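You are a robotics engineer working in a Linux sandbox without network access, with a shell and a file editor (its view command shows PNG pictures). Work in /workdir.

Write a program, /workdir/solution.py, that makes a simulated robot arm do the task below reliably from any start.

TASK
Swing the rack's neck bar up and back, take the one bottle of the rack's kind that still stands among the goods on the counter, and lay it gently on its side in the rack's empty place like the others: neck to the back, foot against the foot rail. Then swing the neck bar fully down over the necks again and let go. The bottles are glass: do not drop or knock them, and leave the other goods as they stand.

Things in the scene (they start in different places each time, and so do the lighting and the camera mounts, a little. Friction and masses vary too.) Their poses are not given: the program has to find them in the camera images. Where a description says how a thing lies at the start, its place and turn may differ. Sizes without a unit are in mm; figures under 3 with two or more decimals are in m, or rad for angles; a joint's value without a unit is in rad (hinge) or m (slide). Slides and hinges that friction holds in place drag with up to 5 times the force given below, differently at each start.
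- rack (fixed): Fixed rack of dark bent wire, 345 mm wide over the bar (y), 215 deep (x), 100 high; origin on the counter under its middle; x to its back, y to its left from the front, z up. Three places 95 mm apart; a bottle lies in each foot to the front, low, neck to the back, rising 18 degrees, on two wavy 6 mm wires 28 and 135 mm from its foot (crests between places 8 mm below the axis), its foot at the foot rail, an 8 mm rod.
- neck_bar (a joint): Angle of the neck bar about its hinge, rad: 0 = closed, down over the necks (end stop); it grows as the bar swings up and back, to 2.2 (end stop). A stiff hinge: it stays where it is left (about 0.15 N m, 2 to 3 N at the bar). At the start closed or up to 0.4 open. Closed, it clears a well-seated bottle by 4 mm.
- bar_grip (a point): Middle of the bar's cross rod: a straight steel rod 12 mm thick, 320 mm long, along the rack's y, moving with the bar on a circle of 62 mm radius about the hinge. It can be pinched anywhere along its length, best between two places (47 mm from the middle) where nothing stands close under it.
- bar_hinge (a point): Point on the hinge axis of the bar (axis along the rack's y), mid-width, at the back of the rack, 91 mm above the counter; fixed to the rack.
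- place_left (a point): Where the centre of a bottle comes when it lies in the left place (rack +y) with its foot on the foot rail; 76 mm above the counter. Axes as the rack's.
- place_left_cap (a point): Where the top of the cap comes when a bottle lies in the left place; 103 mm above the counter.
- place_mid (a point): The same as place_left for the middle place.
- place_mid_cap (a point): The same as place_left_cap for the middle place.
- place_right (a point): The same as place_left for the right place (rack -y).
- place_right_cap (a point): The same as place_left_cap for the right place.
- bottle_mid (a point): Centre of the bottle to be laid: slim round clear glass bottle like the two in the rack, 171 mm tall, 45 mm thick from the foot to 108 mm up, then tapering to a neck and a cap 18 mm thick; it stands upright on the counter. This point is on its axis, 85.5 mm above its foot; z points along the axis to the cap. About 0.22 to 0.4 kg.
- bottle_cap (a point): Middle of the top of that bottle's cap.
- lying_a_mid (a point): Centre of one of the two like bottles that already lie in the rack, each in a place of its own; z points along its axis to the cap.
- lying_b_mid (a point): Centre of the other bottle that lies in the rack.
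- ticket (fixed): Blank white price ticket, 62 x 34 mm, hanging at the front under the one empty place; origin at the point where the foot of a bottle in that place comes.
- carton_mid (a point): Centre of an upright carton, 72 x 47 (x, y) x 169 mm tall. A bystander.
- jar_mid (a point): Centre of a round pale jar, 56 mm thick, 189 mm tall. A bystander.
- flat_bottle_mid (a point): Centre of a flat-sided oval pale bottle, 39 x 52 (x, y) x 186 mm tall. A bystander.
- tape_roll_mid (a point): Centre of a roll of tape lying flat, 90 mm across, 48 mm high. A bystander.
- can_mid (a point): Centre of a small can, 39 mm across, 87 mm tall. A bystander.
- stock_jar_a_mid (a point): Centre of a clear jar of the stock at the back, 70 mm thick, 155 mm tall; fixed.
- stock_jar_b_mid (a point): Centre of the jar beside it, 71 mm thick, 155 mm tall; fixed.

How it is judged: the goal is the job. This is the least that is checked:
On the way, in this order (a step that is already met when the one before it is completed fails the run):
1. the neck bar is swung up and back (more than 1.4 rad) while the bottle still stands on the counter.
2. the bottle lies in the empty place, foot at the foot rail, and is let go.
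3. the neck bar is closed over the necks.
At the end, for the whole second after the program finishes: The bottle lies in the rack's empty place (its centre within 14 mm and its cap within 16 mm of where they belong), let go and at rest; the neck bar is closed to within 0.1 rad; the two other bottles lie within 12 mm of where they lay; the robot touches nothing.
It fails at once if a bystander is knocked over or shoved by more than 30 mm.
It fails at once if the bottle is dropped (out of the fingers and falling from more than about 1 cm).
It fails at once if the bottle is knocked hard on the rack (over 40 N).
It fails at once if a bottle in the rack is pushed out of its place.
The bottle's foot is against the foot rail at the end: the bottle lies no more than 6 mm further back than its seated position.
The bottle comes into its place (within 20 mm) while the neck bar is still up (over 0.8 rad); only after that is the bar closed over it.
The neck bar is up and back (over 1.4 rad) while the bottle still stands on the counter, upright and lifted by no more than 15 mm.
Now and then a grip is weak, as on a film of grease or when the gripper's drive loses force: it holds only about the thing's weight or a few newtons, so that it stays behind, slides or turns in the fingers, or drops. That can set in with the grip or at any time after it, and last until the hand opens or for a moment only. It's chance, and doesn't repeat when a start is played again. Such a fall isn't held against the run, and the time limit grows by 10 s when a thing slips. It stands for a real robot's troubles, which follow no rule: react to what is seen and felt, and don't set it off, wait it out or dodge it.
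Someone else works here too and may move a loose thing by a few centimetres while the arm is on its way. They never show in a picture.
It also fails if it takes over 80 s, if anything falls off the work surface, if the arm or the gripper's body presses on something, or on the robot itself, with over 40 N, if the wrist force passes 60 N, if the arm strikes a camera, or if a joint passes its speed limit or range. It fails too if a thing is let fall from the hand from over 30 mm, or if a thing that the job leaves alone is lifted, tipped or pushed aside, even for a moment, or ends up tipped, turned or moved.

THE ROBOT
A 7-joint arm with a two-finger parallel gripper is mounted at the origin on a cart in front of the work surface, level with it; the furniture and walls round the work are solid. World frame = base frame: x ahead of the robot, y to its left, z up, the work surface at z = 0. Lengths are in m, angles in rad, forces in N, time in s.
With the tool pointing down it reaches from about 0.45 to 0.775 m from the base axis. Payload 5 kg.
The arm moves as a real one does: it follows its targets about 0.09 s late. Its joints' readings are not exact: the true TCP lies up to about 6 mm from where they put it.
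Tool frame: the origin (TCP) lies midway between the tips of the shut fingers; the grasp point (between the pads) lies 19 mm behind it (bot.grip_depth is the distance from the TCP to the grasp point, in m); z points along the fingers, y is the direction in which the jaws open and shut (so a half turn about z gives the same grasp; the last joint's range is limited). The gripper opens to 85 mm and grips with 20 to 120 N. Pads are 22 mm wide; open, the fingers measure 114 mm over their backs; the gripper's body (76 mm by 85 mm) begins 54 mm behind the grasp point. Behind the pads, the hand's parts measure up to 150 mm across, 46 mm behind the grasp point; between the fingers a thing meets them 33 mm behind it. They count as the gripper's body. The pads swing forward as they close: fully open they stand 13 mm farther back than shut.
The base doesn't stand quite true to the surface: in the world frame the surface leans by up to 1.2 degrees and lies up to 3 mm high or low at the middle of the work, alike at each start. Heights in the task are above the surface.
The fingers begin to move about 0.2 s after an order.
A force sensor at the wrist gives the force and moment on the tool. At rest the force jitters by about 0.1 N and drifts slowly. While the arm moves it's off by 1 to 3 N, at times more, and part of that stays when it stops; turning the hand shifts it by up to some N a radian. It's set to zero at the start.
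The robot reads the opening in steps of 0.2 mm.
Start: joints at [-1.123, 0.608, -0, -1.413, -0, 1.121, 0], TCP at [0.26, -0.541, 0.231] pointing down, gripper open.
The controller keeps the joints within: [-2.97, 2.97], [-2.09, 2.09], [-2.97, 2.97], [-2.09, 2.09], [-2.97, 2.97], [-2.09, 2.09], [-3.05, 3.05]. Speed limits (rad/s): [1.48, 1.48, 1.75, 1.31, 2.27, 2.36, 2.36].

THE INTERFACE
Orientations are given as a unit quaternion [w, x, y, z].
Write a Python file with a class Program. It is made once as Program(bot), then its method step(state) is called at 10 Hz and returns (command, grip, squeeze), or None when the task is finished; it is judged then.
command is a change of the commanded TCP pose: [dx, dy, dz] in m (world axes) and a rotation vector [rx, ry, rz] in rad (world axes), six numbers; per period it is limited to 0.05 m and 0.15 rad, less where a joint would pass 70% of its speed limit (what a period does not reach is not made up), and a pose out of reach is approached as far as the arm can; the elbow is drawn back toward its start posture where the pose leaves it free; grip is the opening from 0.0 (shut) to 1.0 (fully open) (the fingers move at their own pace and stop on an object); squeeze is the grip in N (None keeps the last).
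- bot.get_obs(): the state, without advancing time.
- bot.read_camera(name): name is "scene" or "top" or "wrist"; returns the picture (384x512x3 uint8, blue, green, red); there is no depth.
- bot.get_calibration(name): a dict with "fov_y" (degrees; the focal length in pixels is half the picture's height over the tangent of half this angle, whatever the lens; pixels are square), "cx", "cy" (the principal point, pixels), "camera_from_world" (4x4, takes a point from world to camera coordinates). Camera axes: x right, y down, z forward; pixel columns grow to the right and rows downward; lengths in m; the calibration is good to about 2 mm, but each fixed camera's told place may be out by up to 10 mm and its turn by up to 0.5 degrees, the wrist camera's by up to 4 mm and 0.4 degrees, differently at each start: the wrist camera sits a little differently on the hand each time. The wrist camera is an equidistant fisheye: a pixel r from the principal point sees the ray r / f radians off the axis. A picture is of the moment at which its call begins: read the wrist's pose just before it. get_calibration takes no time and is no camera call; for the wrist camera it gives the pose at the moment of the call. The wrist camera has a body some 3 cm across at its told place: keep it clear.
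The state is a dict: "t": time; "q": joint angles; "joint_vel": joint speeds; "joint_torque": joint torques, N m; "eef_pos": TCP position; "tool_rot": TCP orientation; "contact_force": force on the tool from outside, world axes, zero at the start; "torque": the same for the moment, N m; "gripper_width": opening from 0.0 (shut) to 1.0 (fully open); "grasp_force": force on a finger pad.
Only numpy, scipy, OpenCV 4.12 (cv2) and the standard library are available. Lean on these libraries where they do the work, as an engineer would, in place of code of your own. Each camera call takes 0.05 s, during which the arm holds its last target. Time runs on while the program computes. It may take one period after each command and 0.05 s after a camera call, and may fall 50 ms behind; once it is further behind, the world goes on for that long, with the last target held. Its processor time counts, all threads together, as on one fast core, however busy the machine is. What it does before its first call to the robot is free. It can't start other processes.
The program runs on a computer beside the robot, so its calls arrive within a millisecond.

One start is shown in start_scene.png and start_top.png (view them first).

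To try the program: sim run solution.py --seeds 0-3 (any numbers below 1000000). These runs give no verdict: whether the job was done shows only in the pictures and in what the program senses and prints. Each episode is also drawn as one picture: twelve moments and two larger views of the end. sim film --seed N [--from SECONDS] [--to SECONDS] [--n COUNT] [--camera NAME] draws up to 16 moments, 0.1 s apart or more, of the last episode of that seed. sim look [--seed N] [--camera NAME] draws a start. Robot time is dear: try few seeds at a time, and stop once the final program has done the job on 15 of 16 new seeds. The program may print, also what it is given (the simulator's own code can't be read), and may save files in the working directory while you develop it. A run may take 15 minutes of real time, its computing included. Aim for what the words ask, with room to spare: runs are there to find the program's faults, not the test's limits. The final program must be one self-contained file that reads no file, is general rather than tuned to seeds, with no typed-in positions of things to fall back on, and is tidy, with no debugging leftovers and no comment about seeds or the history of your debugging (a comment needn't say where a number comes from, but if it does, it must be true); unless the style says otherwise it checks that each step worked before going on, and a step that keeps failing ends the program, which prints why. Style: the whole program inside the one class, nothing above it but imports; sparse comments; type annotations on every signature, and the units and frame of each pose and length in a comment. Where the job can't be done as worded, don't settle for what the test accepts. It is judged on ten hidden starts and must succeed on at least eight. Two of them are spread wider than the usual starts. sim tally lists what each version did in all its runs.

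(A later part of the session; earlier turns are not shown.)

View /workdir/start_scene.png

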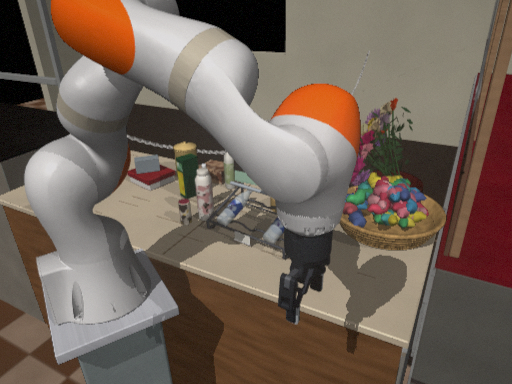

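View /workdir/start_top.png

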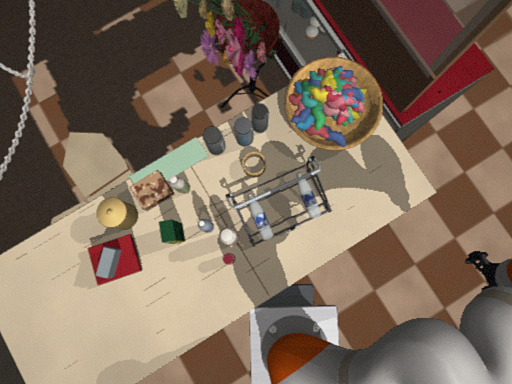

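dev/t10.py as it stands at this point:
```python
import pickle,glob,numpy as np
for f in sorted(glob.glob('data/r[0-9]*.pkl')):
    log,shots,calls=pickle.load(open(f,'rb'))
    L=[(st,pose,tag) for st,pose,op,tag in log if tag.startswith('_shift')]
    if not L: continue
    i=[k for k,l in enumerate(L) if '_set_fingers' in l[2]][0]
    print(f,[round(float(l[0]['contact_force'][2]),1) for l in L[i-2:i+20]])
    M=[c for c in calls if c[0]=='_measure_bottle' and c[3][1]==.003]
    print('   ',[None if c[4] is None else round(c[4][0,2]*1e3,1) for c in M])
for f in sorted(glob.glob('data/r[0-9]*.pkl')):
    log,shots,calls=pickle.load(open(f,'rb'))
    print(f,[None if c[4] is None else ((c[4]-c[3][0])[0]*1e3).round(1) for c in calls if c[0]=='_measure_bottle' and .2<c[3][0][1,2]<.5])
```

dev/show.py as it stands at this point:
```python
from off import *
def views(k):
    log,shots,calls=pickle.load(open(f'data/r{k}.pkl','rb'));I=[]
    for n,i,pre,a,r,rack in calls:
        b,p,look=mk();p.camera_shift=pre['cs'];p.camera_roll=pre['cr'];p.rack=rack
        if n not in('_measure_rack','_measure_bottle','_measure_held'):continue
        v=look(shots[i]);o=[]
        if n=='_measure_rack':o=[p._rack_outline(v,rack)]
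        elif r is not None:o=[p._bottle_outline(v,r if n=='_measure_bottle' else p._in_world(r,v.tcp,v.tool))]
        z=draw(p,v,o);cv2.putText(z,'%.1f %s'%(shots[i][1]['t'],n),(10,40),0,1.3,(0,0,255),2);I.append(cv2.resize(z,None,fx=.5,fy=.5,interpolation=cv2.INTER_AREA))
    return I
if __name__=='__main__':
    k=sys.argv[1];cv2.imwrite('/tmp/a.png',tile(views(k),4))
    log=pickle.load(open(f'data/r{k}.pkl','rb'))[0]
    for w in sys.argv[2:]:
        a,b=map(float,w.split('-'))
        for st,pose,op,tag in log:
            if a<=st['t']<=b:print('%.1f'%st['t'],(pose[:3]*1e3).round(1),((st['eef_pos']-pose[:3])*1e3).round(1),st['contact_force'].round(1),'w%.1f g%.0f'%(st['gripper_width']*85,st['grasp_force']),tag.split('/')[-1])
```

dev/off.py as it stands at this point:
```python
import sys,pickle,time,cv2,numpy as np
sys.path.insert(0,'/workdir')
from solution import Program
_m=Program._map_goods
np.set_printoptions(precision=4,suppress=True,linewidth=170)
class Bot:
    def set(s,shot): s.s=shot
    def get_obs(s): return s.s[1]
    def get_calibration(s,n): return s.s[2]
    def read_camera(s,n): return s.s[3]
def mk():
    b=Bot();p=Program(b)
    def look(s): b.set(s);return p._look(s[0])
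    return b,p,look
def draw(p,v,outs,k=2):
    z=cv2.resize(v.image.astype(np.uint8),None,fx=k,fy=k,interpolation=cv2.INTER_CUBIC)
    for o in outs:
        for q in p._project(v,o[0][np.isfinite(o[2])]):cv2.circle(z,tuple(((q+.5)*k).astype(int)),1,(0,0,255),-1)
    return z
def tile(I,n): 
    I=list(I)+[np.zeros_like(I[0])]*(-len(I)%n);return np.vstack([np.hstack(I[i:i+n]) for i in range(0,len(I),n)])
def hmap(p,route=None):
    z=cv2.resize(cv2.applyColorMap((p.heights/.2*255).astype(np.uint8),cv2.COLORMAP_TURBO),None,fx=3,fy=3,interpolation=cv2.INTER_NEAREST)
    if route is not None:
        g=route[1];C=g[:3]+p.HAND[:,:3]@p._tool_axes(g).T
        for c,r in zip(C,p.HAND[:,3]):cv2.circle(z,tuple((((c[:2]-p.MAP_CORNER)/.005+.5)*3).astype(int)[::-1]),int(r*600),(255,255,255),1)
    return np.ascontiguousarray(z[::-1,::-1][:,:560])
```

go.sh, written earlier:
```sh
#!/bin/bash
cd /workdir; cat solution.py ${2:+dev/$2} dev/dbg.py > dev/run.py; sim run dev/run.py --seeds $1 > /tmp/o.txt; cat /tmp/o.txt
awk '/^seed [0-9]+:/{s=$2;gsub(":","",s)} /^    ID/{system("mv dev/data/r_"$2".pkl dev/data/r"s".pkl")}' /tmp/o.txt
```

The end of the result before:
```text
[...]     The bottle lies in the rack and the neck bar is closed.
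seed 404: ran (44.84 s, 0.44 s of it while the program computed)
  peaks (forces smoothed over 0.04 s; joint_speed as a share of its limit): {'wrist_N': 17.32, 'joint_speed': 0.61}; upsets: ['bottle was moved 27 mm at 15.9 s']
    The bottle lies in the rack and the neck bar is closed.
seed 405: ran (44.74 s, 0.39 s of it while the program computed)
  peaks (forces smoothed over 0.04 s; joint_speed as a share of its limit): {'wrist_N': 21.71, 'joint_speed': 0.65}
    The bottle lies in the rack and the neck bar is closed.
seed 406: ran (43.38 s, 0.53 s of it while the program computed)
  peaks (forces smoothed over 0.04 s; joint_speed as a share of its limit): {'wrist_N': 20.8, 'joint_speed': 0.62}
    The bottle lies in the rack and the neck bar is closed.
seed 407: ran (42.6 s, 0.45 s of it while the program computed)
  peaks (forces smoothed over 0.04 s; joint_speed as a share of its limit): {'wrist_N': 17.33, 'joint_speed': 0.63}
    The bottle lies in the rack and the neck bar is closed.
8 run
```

```bash
cd /workdir/dev; ./go.sh 401 | grep -v "calib\|_held\|_rack"; python3 t10.py | grep -A1 r401; python3 show.py 401
```

View /tmp/a.png

```text
seed 401: ran (54.08 s, 1.03 s of it while the program computed)
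  peaks (forces smoothed over 0.04 s; joint_speed as a share of its limit): {'wrist_N': 17.19, 'joint_speed': 0.69}; upsets: ['bottle was moved 19 mm at 14.9 s']
  printed:
    4.2-10.3 _swing
    11.9 _find_bottle [[0.4976 0.3104 0.    ] [0.     0.     1.    ]]
    13.7 _measure_bottle (([0.5007, 0.3115, 0.0009]), ([3.1, 1.1, 0.8]), np.int64(0))
    13.7 _plan_grip None
    13.7 _plan_grip (([ 0.5   ,  0.42  , -0.0005]), 56, -8, (0))
    13.7 _plan_shift (([0.5007, 0.3115, 0.1579, 0.9057, 0.    ]), ([0.5   , 0.42  , 0.1565, 0.9057, 0.    ]))
    15.2 _measure_bottle (([0.5121, 0.2958, 0.0009]), ([ 11.5, -15.7,  -0. ]), np.int64(0))
    13.7-15.2 _shift
    15.2 _plan_grip None
    15.2 _plan_grip (([ 0.5   ,  0.39  , -0.0004]), 48, -22, (0))
    15.2 _plan_shift (([0.5121, 0.2958, 0.1579, 0.1748, 0.    ]), ([0.5   , 0.39  , 0.1566, 0.1748, 0.    ]))
    17.7 _measure_bottle (([0.5119, 0.2965, 0.0003]), ([-0.3,  0.7, -0.6]), np.int64(0))
    19.0 _measure_bottle (([0.512 , 0.2966, 0.0004]), ([0.1, 0.1, 0.1]), np.int64(0))
    19.8 _measure_bottle (([0.5118, 0.2965, 0.0078]), ([-0. ,  0. , -0.4]), np.int64(0))
    21.6 _touch [-0. -0. -1.] True went 10.0 [-0.7159 -1.4358  5.0043]
    21.0-24.4 _put_down
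    15.2-24.4 _shift
    24.4 _plan_grip (([0.5   , 0.39  , 0.0003]), 56, -22, (0))
    27.5 _measure_bottle (([ 0.5003,  0.3906, -0.0001]), ([ 0.3,  0.6, -0.4]), np.int64(0))
    28.5 _measure_bottle (([ 0.5006,  0.3906, -0.0002]), ([ 0.3,  0. , -0. ]), np.int64(0))
    refit 0
    37.4 _touch [-0. -0. -1.] True went 4.2 [-1.1003 -5.546  -0.4335]
    38.8 _touch [-0.9045 -0.2899 -0.3127] True went 6.4 [4.788  1.0836 0.9875]
    40.0 _touch [-0. -0. -1.] True went 1.2 [5.8041 1.0617 1.2252]
    24.4-40.9 _bring
    43.8 _measure_bottle (([ 0.439 , -0.0675,  0.0532]), ([1. , 0.5, 1.7]), np.int64(0))
    43.8-50.9 _swing
    The bottle lies in the rack and the neck bar is closed.
    ID 0.07468
seed 401 drawn, picture: /workdir/pics/film_179_401.png
1 run
data/r401.pkl [-0.9, -0.3, 0.1, -0.1, 0.4, -0.1, 5.6, 5.9, 5.8, -2.8, -2.9, -2.4, -2.7, -2.9, -2.7, -3.1, -2.7, -2.8, -2.4, -2.4, -2.3, -3.0]
    [np.float64(0.4), np.float64(7.8)]
--
data/r401.pkl [array([ 0.4, -0.1,  0.1])]
data/r43.pkl [array([0.4, 0. , 1.4])]
```

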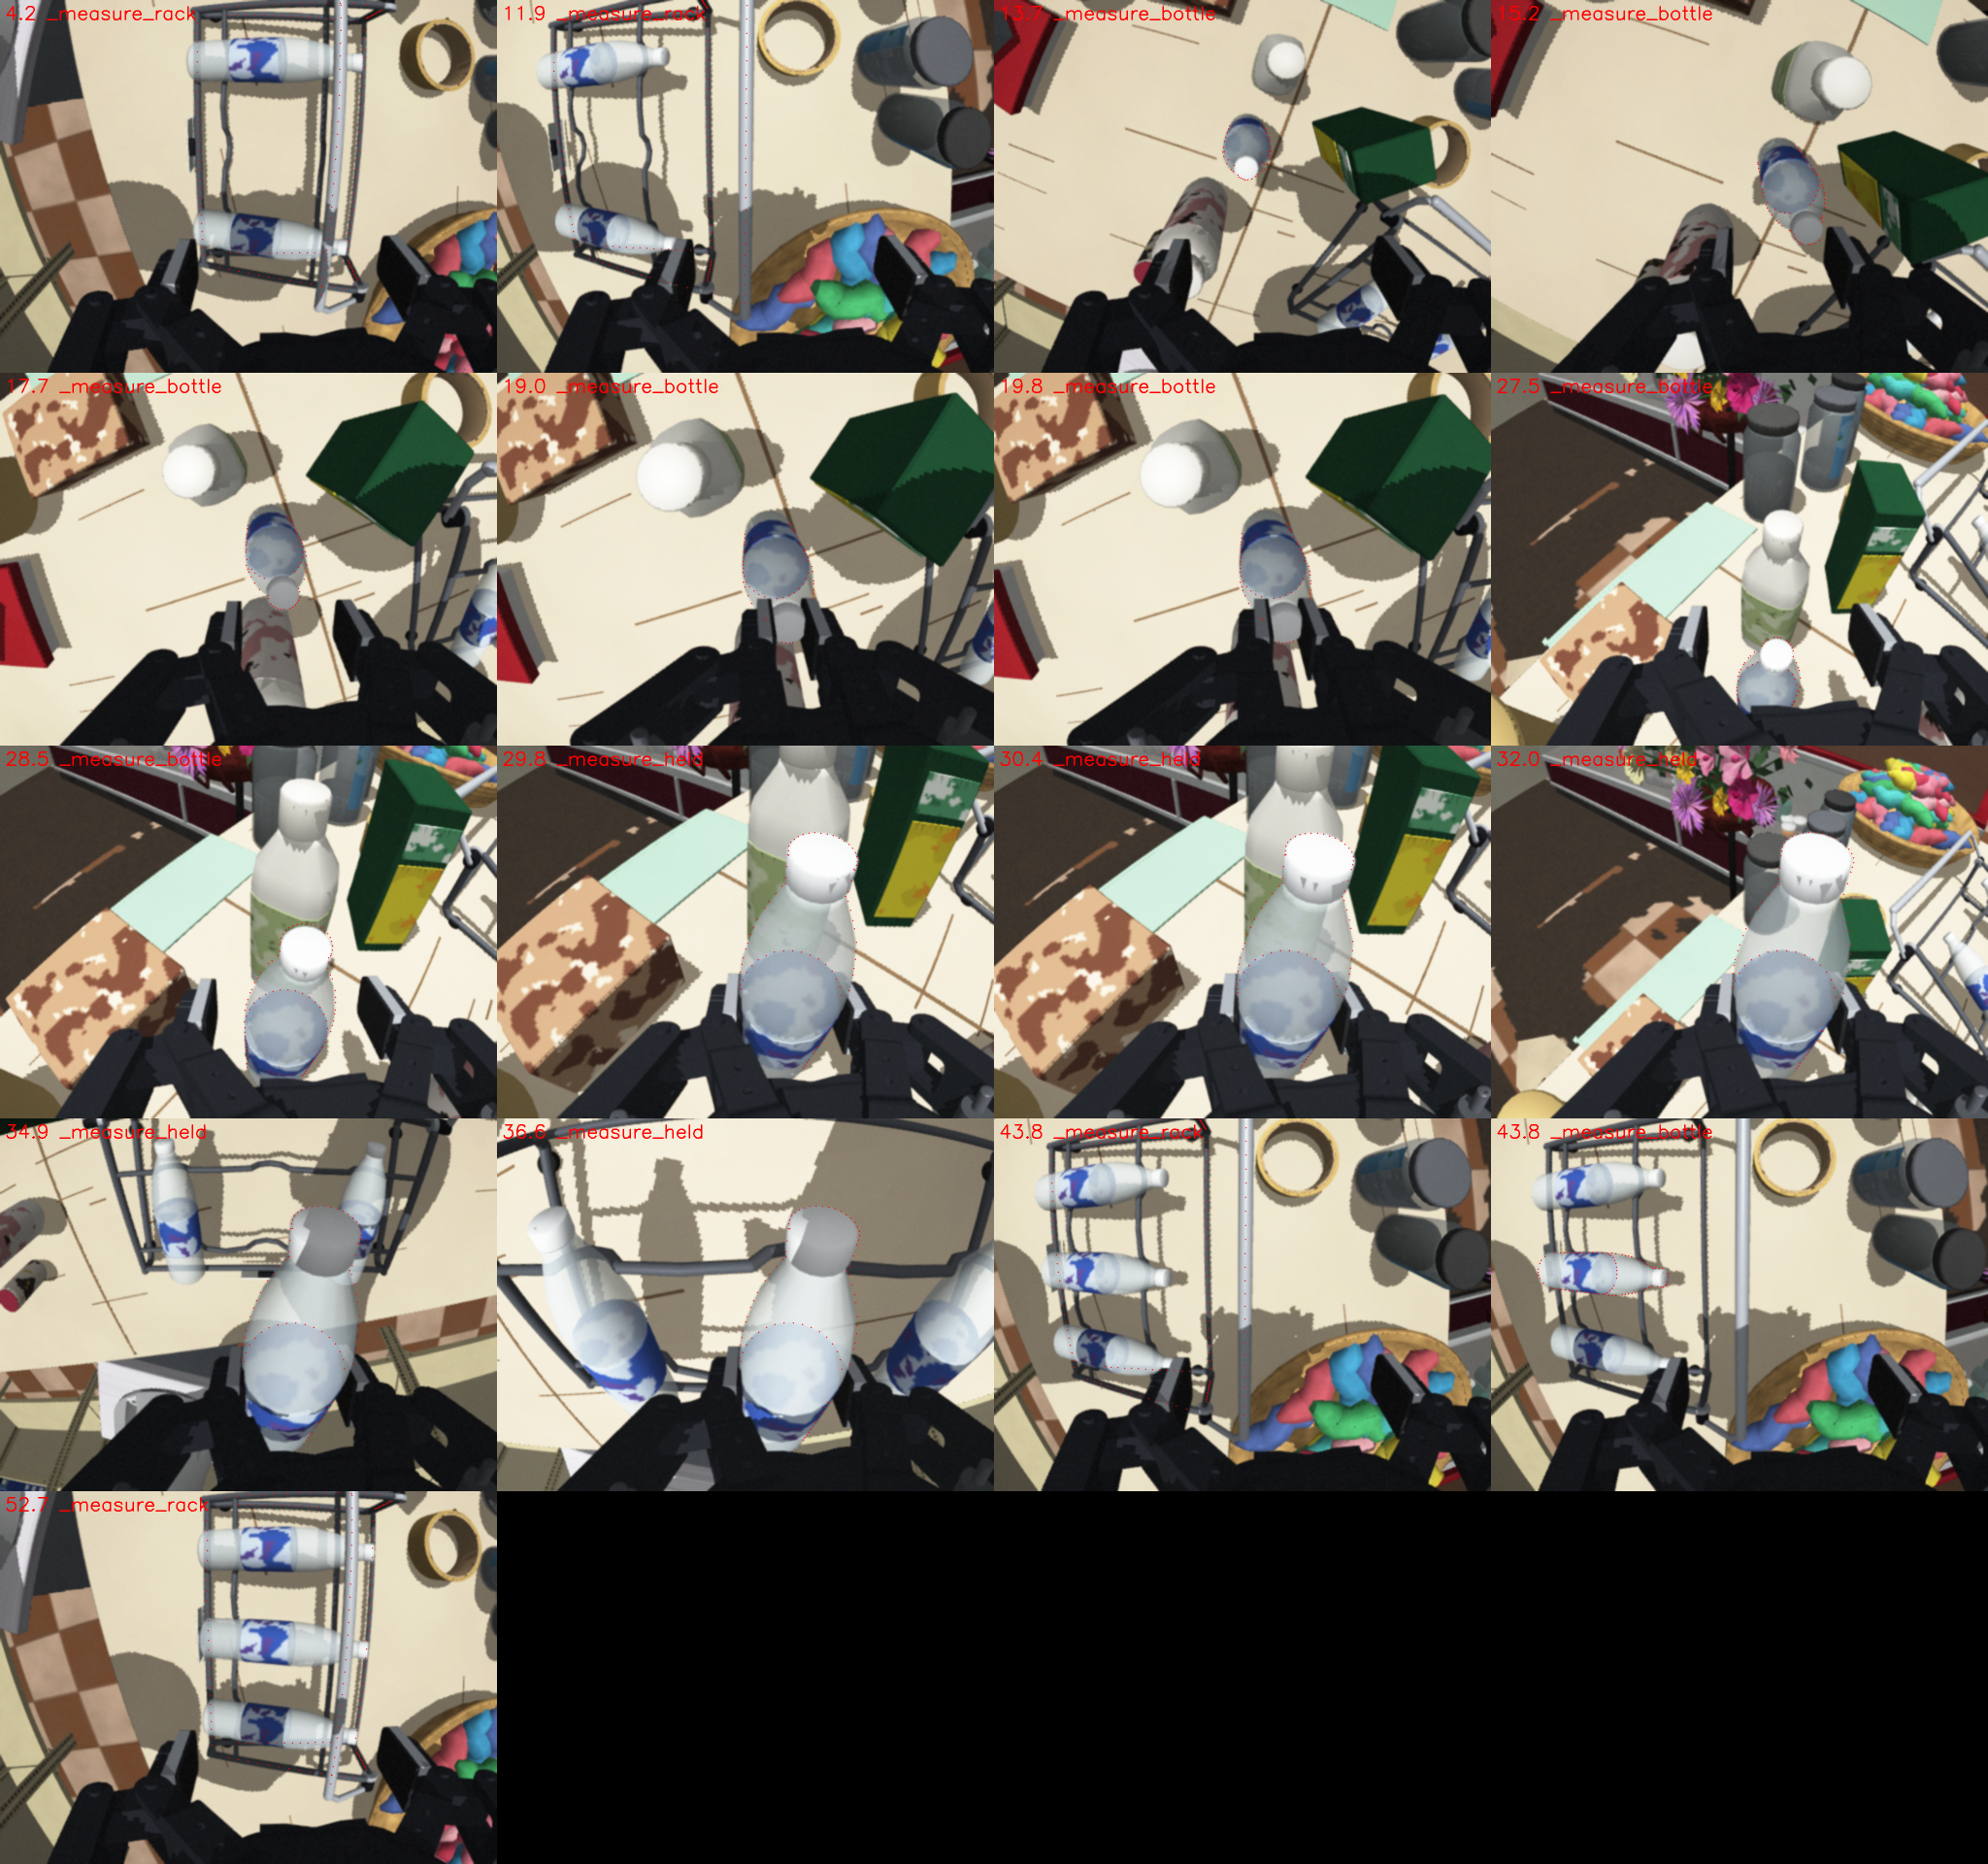

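```bash
cd /workdir/dev; cat > t11.py <<'E'
from off import *
import glob
rng=np.random.default_rng(0)
for f in sorted(glob.glob('data/r[0-9]*.pkl')):
    log,shots,calls=pickle.load(open(f,'rb'))
    M=[c for c in calls if c[0]=='_measure_bottle' and c[3][1]==.003]
    if not M: continue
    b,p,look=mk();p.camera_shift=M[0][2]['cs'];p.camera_roll=M[0][2]['cr'];p.rack=M[0][5];o=[]
    for k in range(25):
        d=np.array([rng.normal(0,[.0006,.0006,.0012]),np.zeros(3)]);z=[]
        for c in M[:2]:
            s=shots[c[1]];im=np.clip(s[3]+rng.normal(0,2,s[3].shape),0,255).astype(np.uint8)
            r=p._measure_bottle(look((s[0],s[1],s[2],im)),c[3][0]+d,.003);z.append(np.nan if r is None else r[0,2])
        o.append(1e3*(z[1]-z[0]))
    print(f,np.nanmin(o).round(1),np.nanmean(o).round(1),np.nanmax(o).round(1),np.isnan(o).sum())
    L=[(st,pose,tag) for st,pose,op,tag in log if tag.startswith('_shift')]
    i=[k for k,l in enumerate(L) if '_set_fingers' in l[2]][0]
    print('    ',[(round(float(l[0]['contact_force'][2]),1),round(l[1][2]*1e3),round(l[0]['grasp_force'])) for l in L[i-1:i+15]])
E
python3 t11.py
```

```text
data/r0.pkl 7.2 7.6 8.1 0
     [(-0.2, 159, 0), (-0.2, 159, 0), (-0.3, 159, 0), (-0.1, 159, 0), (-0.2, 159, 0), (3.0, 159, 14), (4.1, 159, 67), (4.3, 161, 67), (-3.3, 165, 67), (-3.4, 167, 67), (-2.6, 167, 67), (-2.7, 167, 67), (-3.1, 167, 67), (-3.2, 167, 67), (-3.2, 172, 67), (-4.1, 182, 67)]
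data/r105.pkl 7.7 8.3 8.7 0
     [(-0.0, 157, 0), (0.0, 157, 0), (-0.2, 157, 0), (-0.0, 157, 0), (-0.1, 157, 0), (6.2, 157, 16), (6.3, 157, 67), (6.3, 160, 67), (-4.1, 164, 67), (-3.7, 165, 67), (-3.3, 165, 67), (-3.5, 165, 67), (-3.6, 165, 67), (-3.8, 165, 67), (-4.0, 166, 67), (-4.0, 167, 67)]
data/r107.pkl 6.9 7.6 7.9 0
     [(-0.5, 155, 0), (0.1, 155, 0), (0.2, 155, 0), (-0.1, 155, 0), (0.2, 155, 0), (6.1, 155, 15), (9.2, 155, 68), (9.2, 158, 68), (-3.3, 162, 67), (-3.5, 163, 67), (-2.9, 163, 67), (-3.0, 163, 67), (-3.5, 163, 67), (-3.4, 163, 67), (-3.3, 164, 67), (-3.3, 165, 67)]
data/r25.pkl 7.3 7.7 8.1 0
     [(0.2, 161, 0), (0.5, 161, 0), (0.6, 161, 0), (0.5, 161, 0), (0.3, 161, 0), (4.2, 161, 14), (4.4, 161, 68), (4.4, 164, 68), (-3.4, 168, 68), (-3.2, 169, 68), (-2.2, 169, 68), (-2.7, 169, 68), (-2.8, 169, 68), (-2.7, 169, 68), (-2.7, 174, 68), (-3.6, 184, 68)]
data/r304.pkl 7.2 7.5 7.9 0
     [(-0.3, 158, 0), (-0.1, 158, 0), (-0.0, 158, 0), (0.0, 158, 0), (-0.1, 158, 0), (5.5, 158, 15), (5.5, 158, 67), (5.6, 161, 67), (-3.9, 165, 67), (-3.1, 166, 67), (-2.9, 166, 67), (-3.0, 166, 67), (-3.2, 166, 67), (-3.2, 166, 67), (-3.4, 171, 67), (-3.9, 181, 67)]
data/r4.pkl 7.6 8.0 8.6 0
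     [(-0.1, 157, 0), (0.3, 157, 0), (0.5, 157, 0), (0.2, 157, 0), (0.3, 157, 0), (4.7, 157, 16), (5.8, 157, 67), (6.1, 160, 67), (-3.2, 164, 67), (-3.2, 165, 67), (-2.7, 165, 67), (-2.5, 165, 67), (-2.8, 165, 67), (-2.8, 165, 67), (-2.8, 166, 67), (-3.0, 168, 67)]
data/r401.pkl 6.9 7.5 8.0 0
     [(-0.3, 157, 0), (0.1, 157, 0), (-0.1, 157, 0), (0.4, 157, 0), (-0.1, 157, 0), (5.6, 157, 17), (5.9, 157, 67), (5.8, 160, 67), (-2.8, 164, 67), (-2.9, 165, 67), (-2.4, 165, 67), (-2.7, 165, 67), (-2.9, 165, 67), (-2.7, 165, 67), (-3.1, 166, 67), (-2.7, 167, 67)]
data/r47.pkl 7.4 7.8 8.5 0
     [(-0.2, 156, 0), (-0.3, 156, 0), (-0.0, 156, 0), (-0.3, 156, 0), (-0.0, 156, 0), (4.5, 156, 20), (4.0, 156, 67), (4.1, 158, 67), (-3.9, 162, 67), (-3.8, 164, 67), (-2.8, 164, 67), (-2.9, 164, 67), (-3.3, 164, 67), (-3.7, 164, 67), (-3.2, 169, 67), (-4.6, 179, 67)]
data/r70.pkl 6.2 6.8 7.4 0
     [(-0.3, 159, 0), (-0.1, 159, 0), (-0.1, 159, 0), (0.1, 159, 0), (-0.2, 159, 0), (5.3, 159, 15), (4.7, 159, 67), (4.7, 162, 67), (-4.3, 166, 67), (-3.7, 167, 67), (-3.6, 167, 67), (-3.1, 167, 67), (-3.4, 167, 67), (-3.5, 167, 67), (-3.6, 172, 67), (-4.3, 182, 67)]
```

```bash
cd /workdir; sim run solution.py --seeds 408-415 | grep -v "printed"; sim tally | tail -3
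```

```text
seed 408: ran (40.27 s, 0.42 s of it while the program computed)
  peaks (forces smoothed over 0.04 s; joint_speed as a share of its limit): {'wrist_N': 17.48, 'joint_speed': 0.57}; upsets: ['bottle was moved 26 mm at 11.9 s']
    The bottle lies in the rack and the neck bar is closed.
seed 409: ran (43.57 s, 0.52 s of it while the program computed)
  peaks (forces smoothed over 0.04 s; joint_speed as a share of its limit): {'wrist_N': 18.27, 'joint_speed': 0.61}
    The bottle lies in the rack and the neck bar is closed.
seed 410: ran (44.41 s, 0.36 s of it while the program computed)
  peaks (forces smoothed over 0.04 s; joint_speed as a share of its limit): {'wrist_N': 17.82, 'joint_speed': 0.65}
    The bottle lies in the rack and the neck bar is closed.
seed 411: ran (44.28 s, 0.57 s of it while the program computed)
  peaks (forces smoothed over 0.04 s; joint_speed as a share of its limit): {'wrist_N': 18.1, 'joint_speed': 0.63}; upsets: ['bottle was moved 29 mm at 16.1 s']
    The bottle lies in the rack and the neck bar is closed.
seed 412: ran (51.25 s, 0.65 s of it while the program computed)
  peaks (forces smoothed over 0.04 s; joint_speed as a share of its limit): {'wrist_N': 18.26, 'joint_speed': 0.6}
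    The bottle lies in the rack and the neck bar is closed.
seed 413: ran (42.45 s, 0.55 s of it while the program computed)
  peaks (forces smoothed over 0.04 s; joint_speed as a share of its limit): {'wrist_N': 17.48, 'joint_speed': 0.7}; upsets: ['bottle was moved 29 mm at 15.1 s']
    The bottle lies in the rack and the neck bar is closed.
seed 414: ran (55.24 s, 0.44 s of it while the program computed)
  peaks (forces smoothed over 0.04 s; joint_speed as a share of its limit): {'wrist_N': 17.93, 'joint_speed': 0.65}
    The bottle lies in the rack and the neck bar is closed.
seed 415: ran (52.82 s, 0.62 s of it while the program computed)
  peaks (forces smoothed over 0.04 s; joint_speed as a share of its limit): {'wrist_N': 23.04, 'joint_speed': 0.58}
    The bottle lies in the rack and the neck bar is closed.
seed 408 drawn, picture: /workdir/pics/film_187_408.png
seed 409 drawn, picture: /workdir/pics/film_187_409.png
seed 410 drawn, picture: /workdir/pics/film_187_410.png
seed 411 drawn, picture: /workdir/pics/film_187_411.png
seed 412 drawn, picture: /workdir/pics/film_187_412.png
seed 413 drawn, picture: /workdir/pics/film_187_413.png
seed 414 drawn, picture: /workdir/pics/film_187_414.png
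seed 415 drawn, picture: /workdir/pics/film_187_415.png
8 run
version 23, dev/run.py: 1 runs, on seeds 304; peak wrist force 19 N, highest fall 0 mm, largest shift of a thing to be left alone 0 mm
version 24, solution.py as it stands: 16 runs, on seeds 400-415; peak wrist force 23 N, highest fall 1 mm, largest shift of a thing to be left alone 0 mm
version 25, dev/run.py: 1 runs, on seeds 401; peak wrist force 17 N, highest fall 0 mm, largest shift of a thing to be left alone 0 mm
```

```bash
cd /workdir; python3 - <<'E'
import glob,cv2,numpy as np,ast
I=[]
for k in range(400,416):
    f=sorted(glob.glob(f'pics/film_*_{k}.png'))[0];im=cv2.imread(f)[675:,:600].copy();cv2.putText(im,str(k),(10,50),0,1.2,(0,0,255),2);I.append(cv2.resize(im,(480,360),interpolation=cv2.INTER_AREA))
cv2.imwrite('/tmp/a.png',np.vstack([np.hstack(I[i:i+4]) for i in range(0,16,4)]))
t=ast.parse(open('solution.py').read());print([type(n).__name__ for n in t.body])
for n in ast.walk(t):
    if isinstance(n,ast.Lambda):print('lambda',n.lineno)
    if isinstance(n,ast.FunctionDef) and (n.returns is None or any(a.annotation is None and a.arg!='self' for a in n.args.args)):print('unannotated',n.name)
E
grep -n -i "seed\|dbg\|debug\|open(\|print(" solution.py; wc -l solution.py
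```

View /tmp/a.png

```text
['ImportFrom', 'ImportFrom', 'Import', 'Import', 'ImportFrom', 'ImportFrom', 'ImportFrom', 'ClassDef']
128:            print(f"Stopped at {state['t']:.1f} s: {failure}")
922:            print("The cap slips in the fingers: setting the bottle down for a new grip.")
985:        print("The bottle slips in the fingers: setting it down for a new grip.")
1056:                print(f"Looking again: {loss}.")
1077:        print("The bottle lies in the rack and the neck bar is closed.")
1077 solution.py
```

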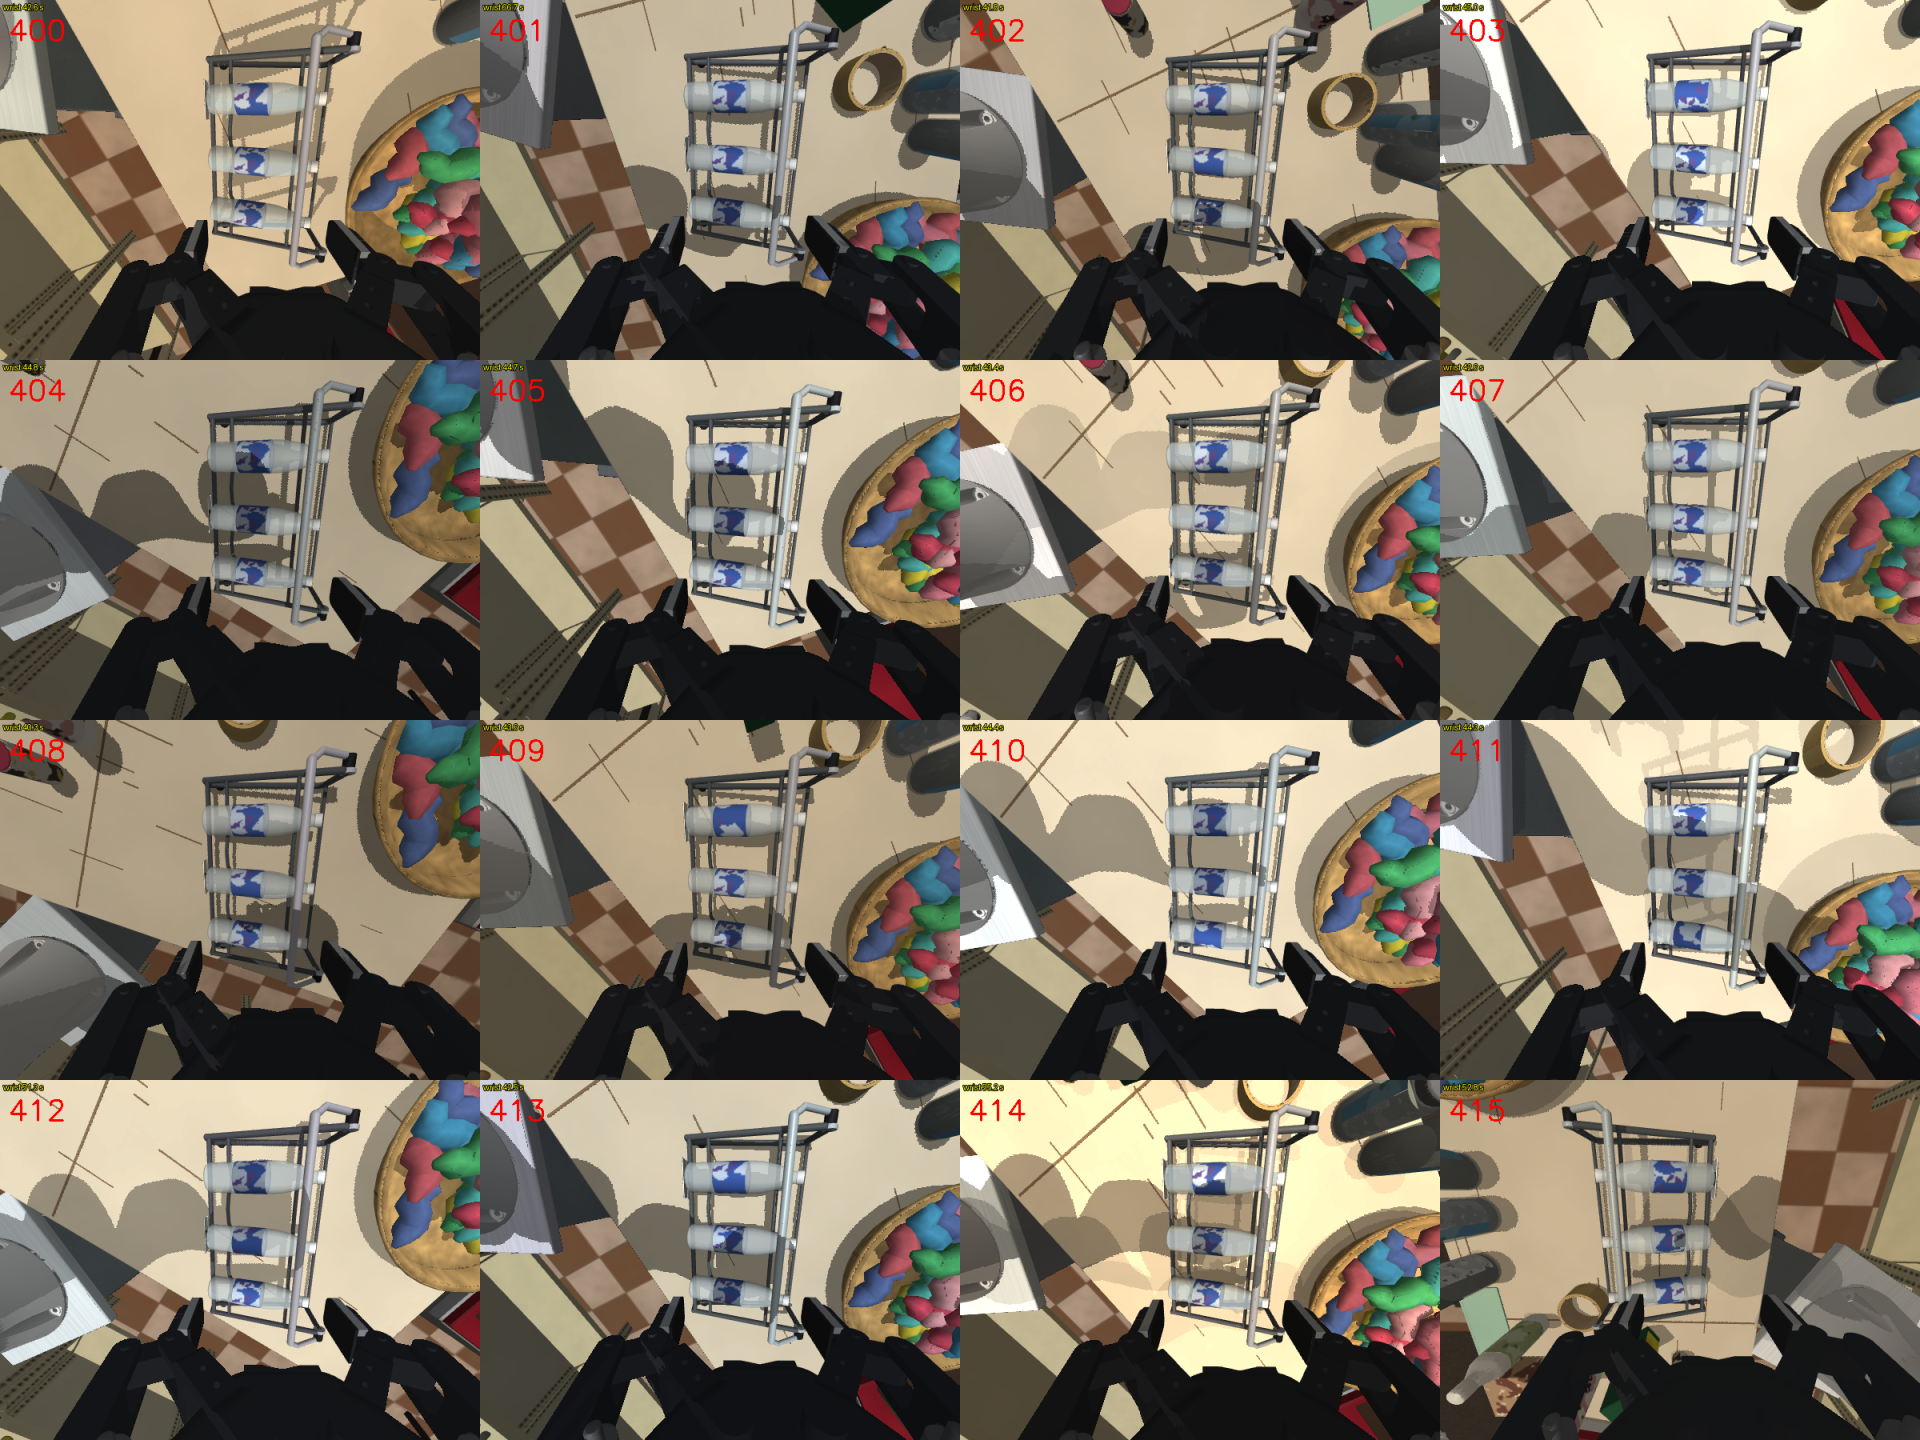

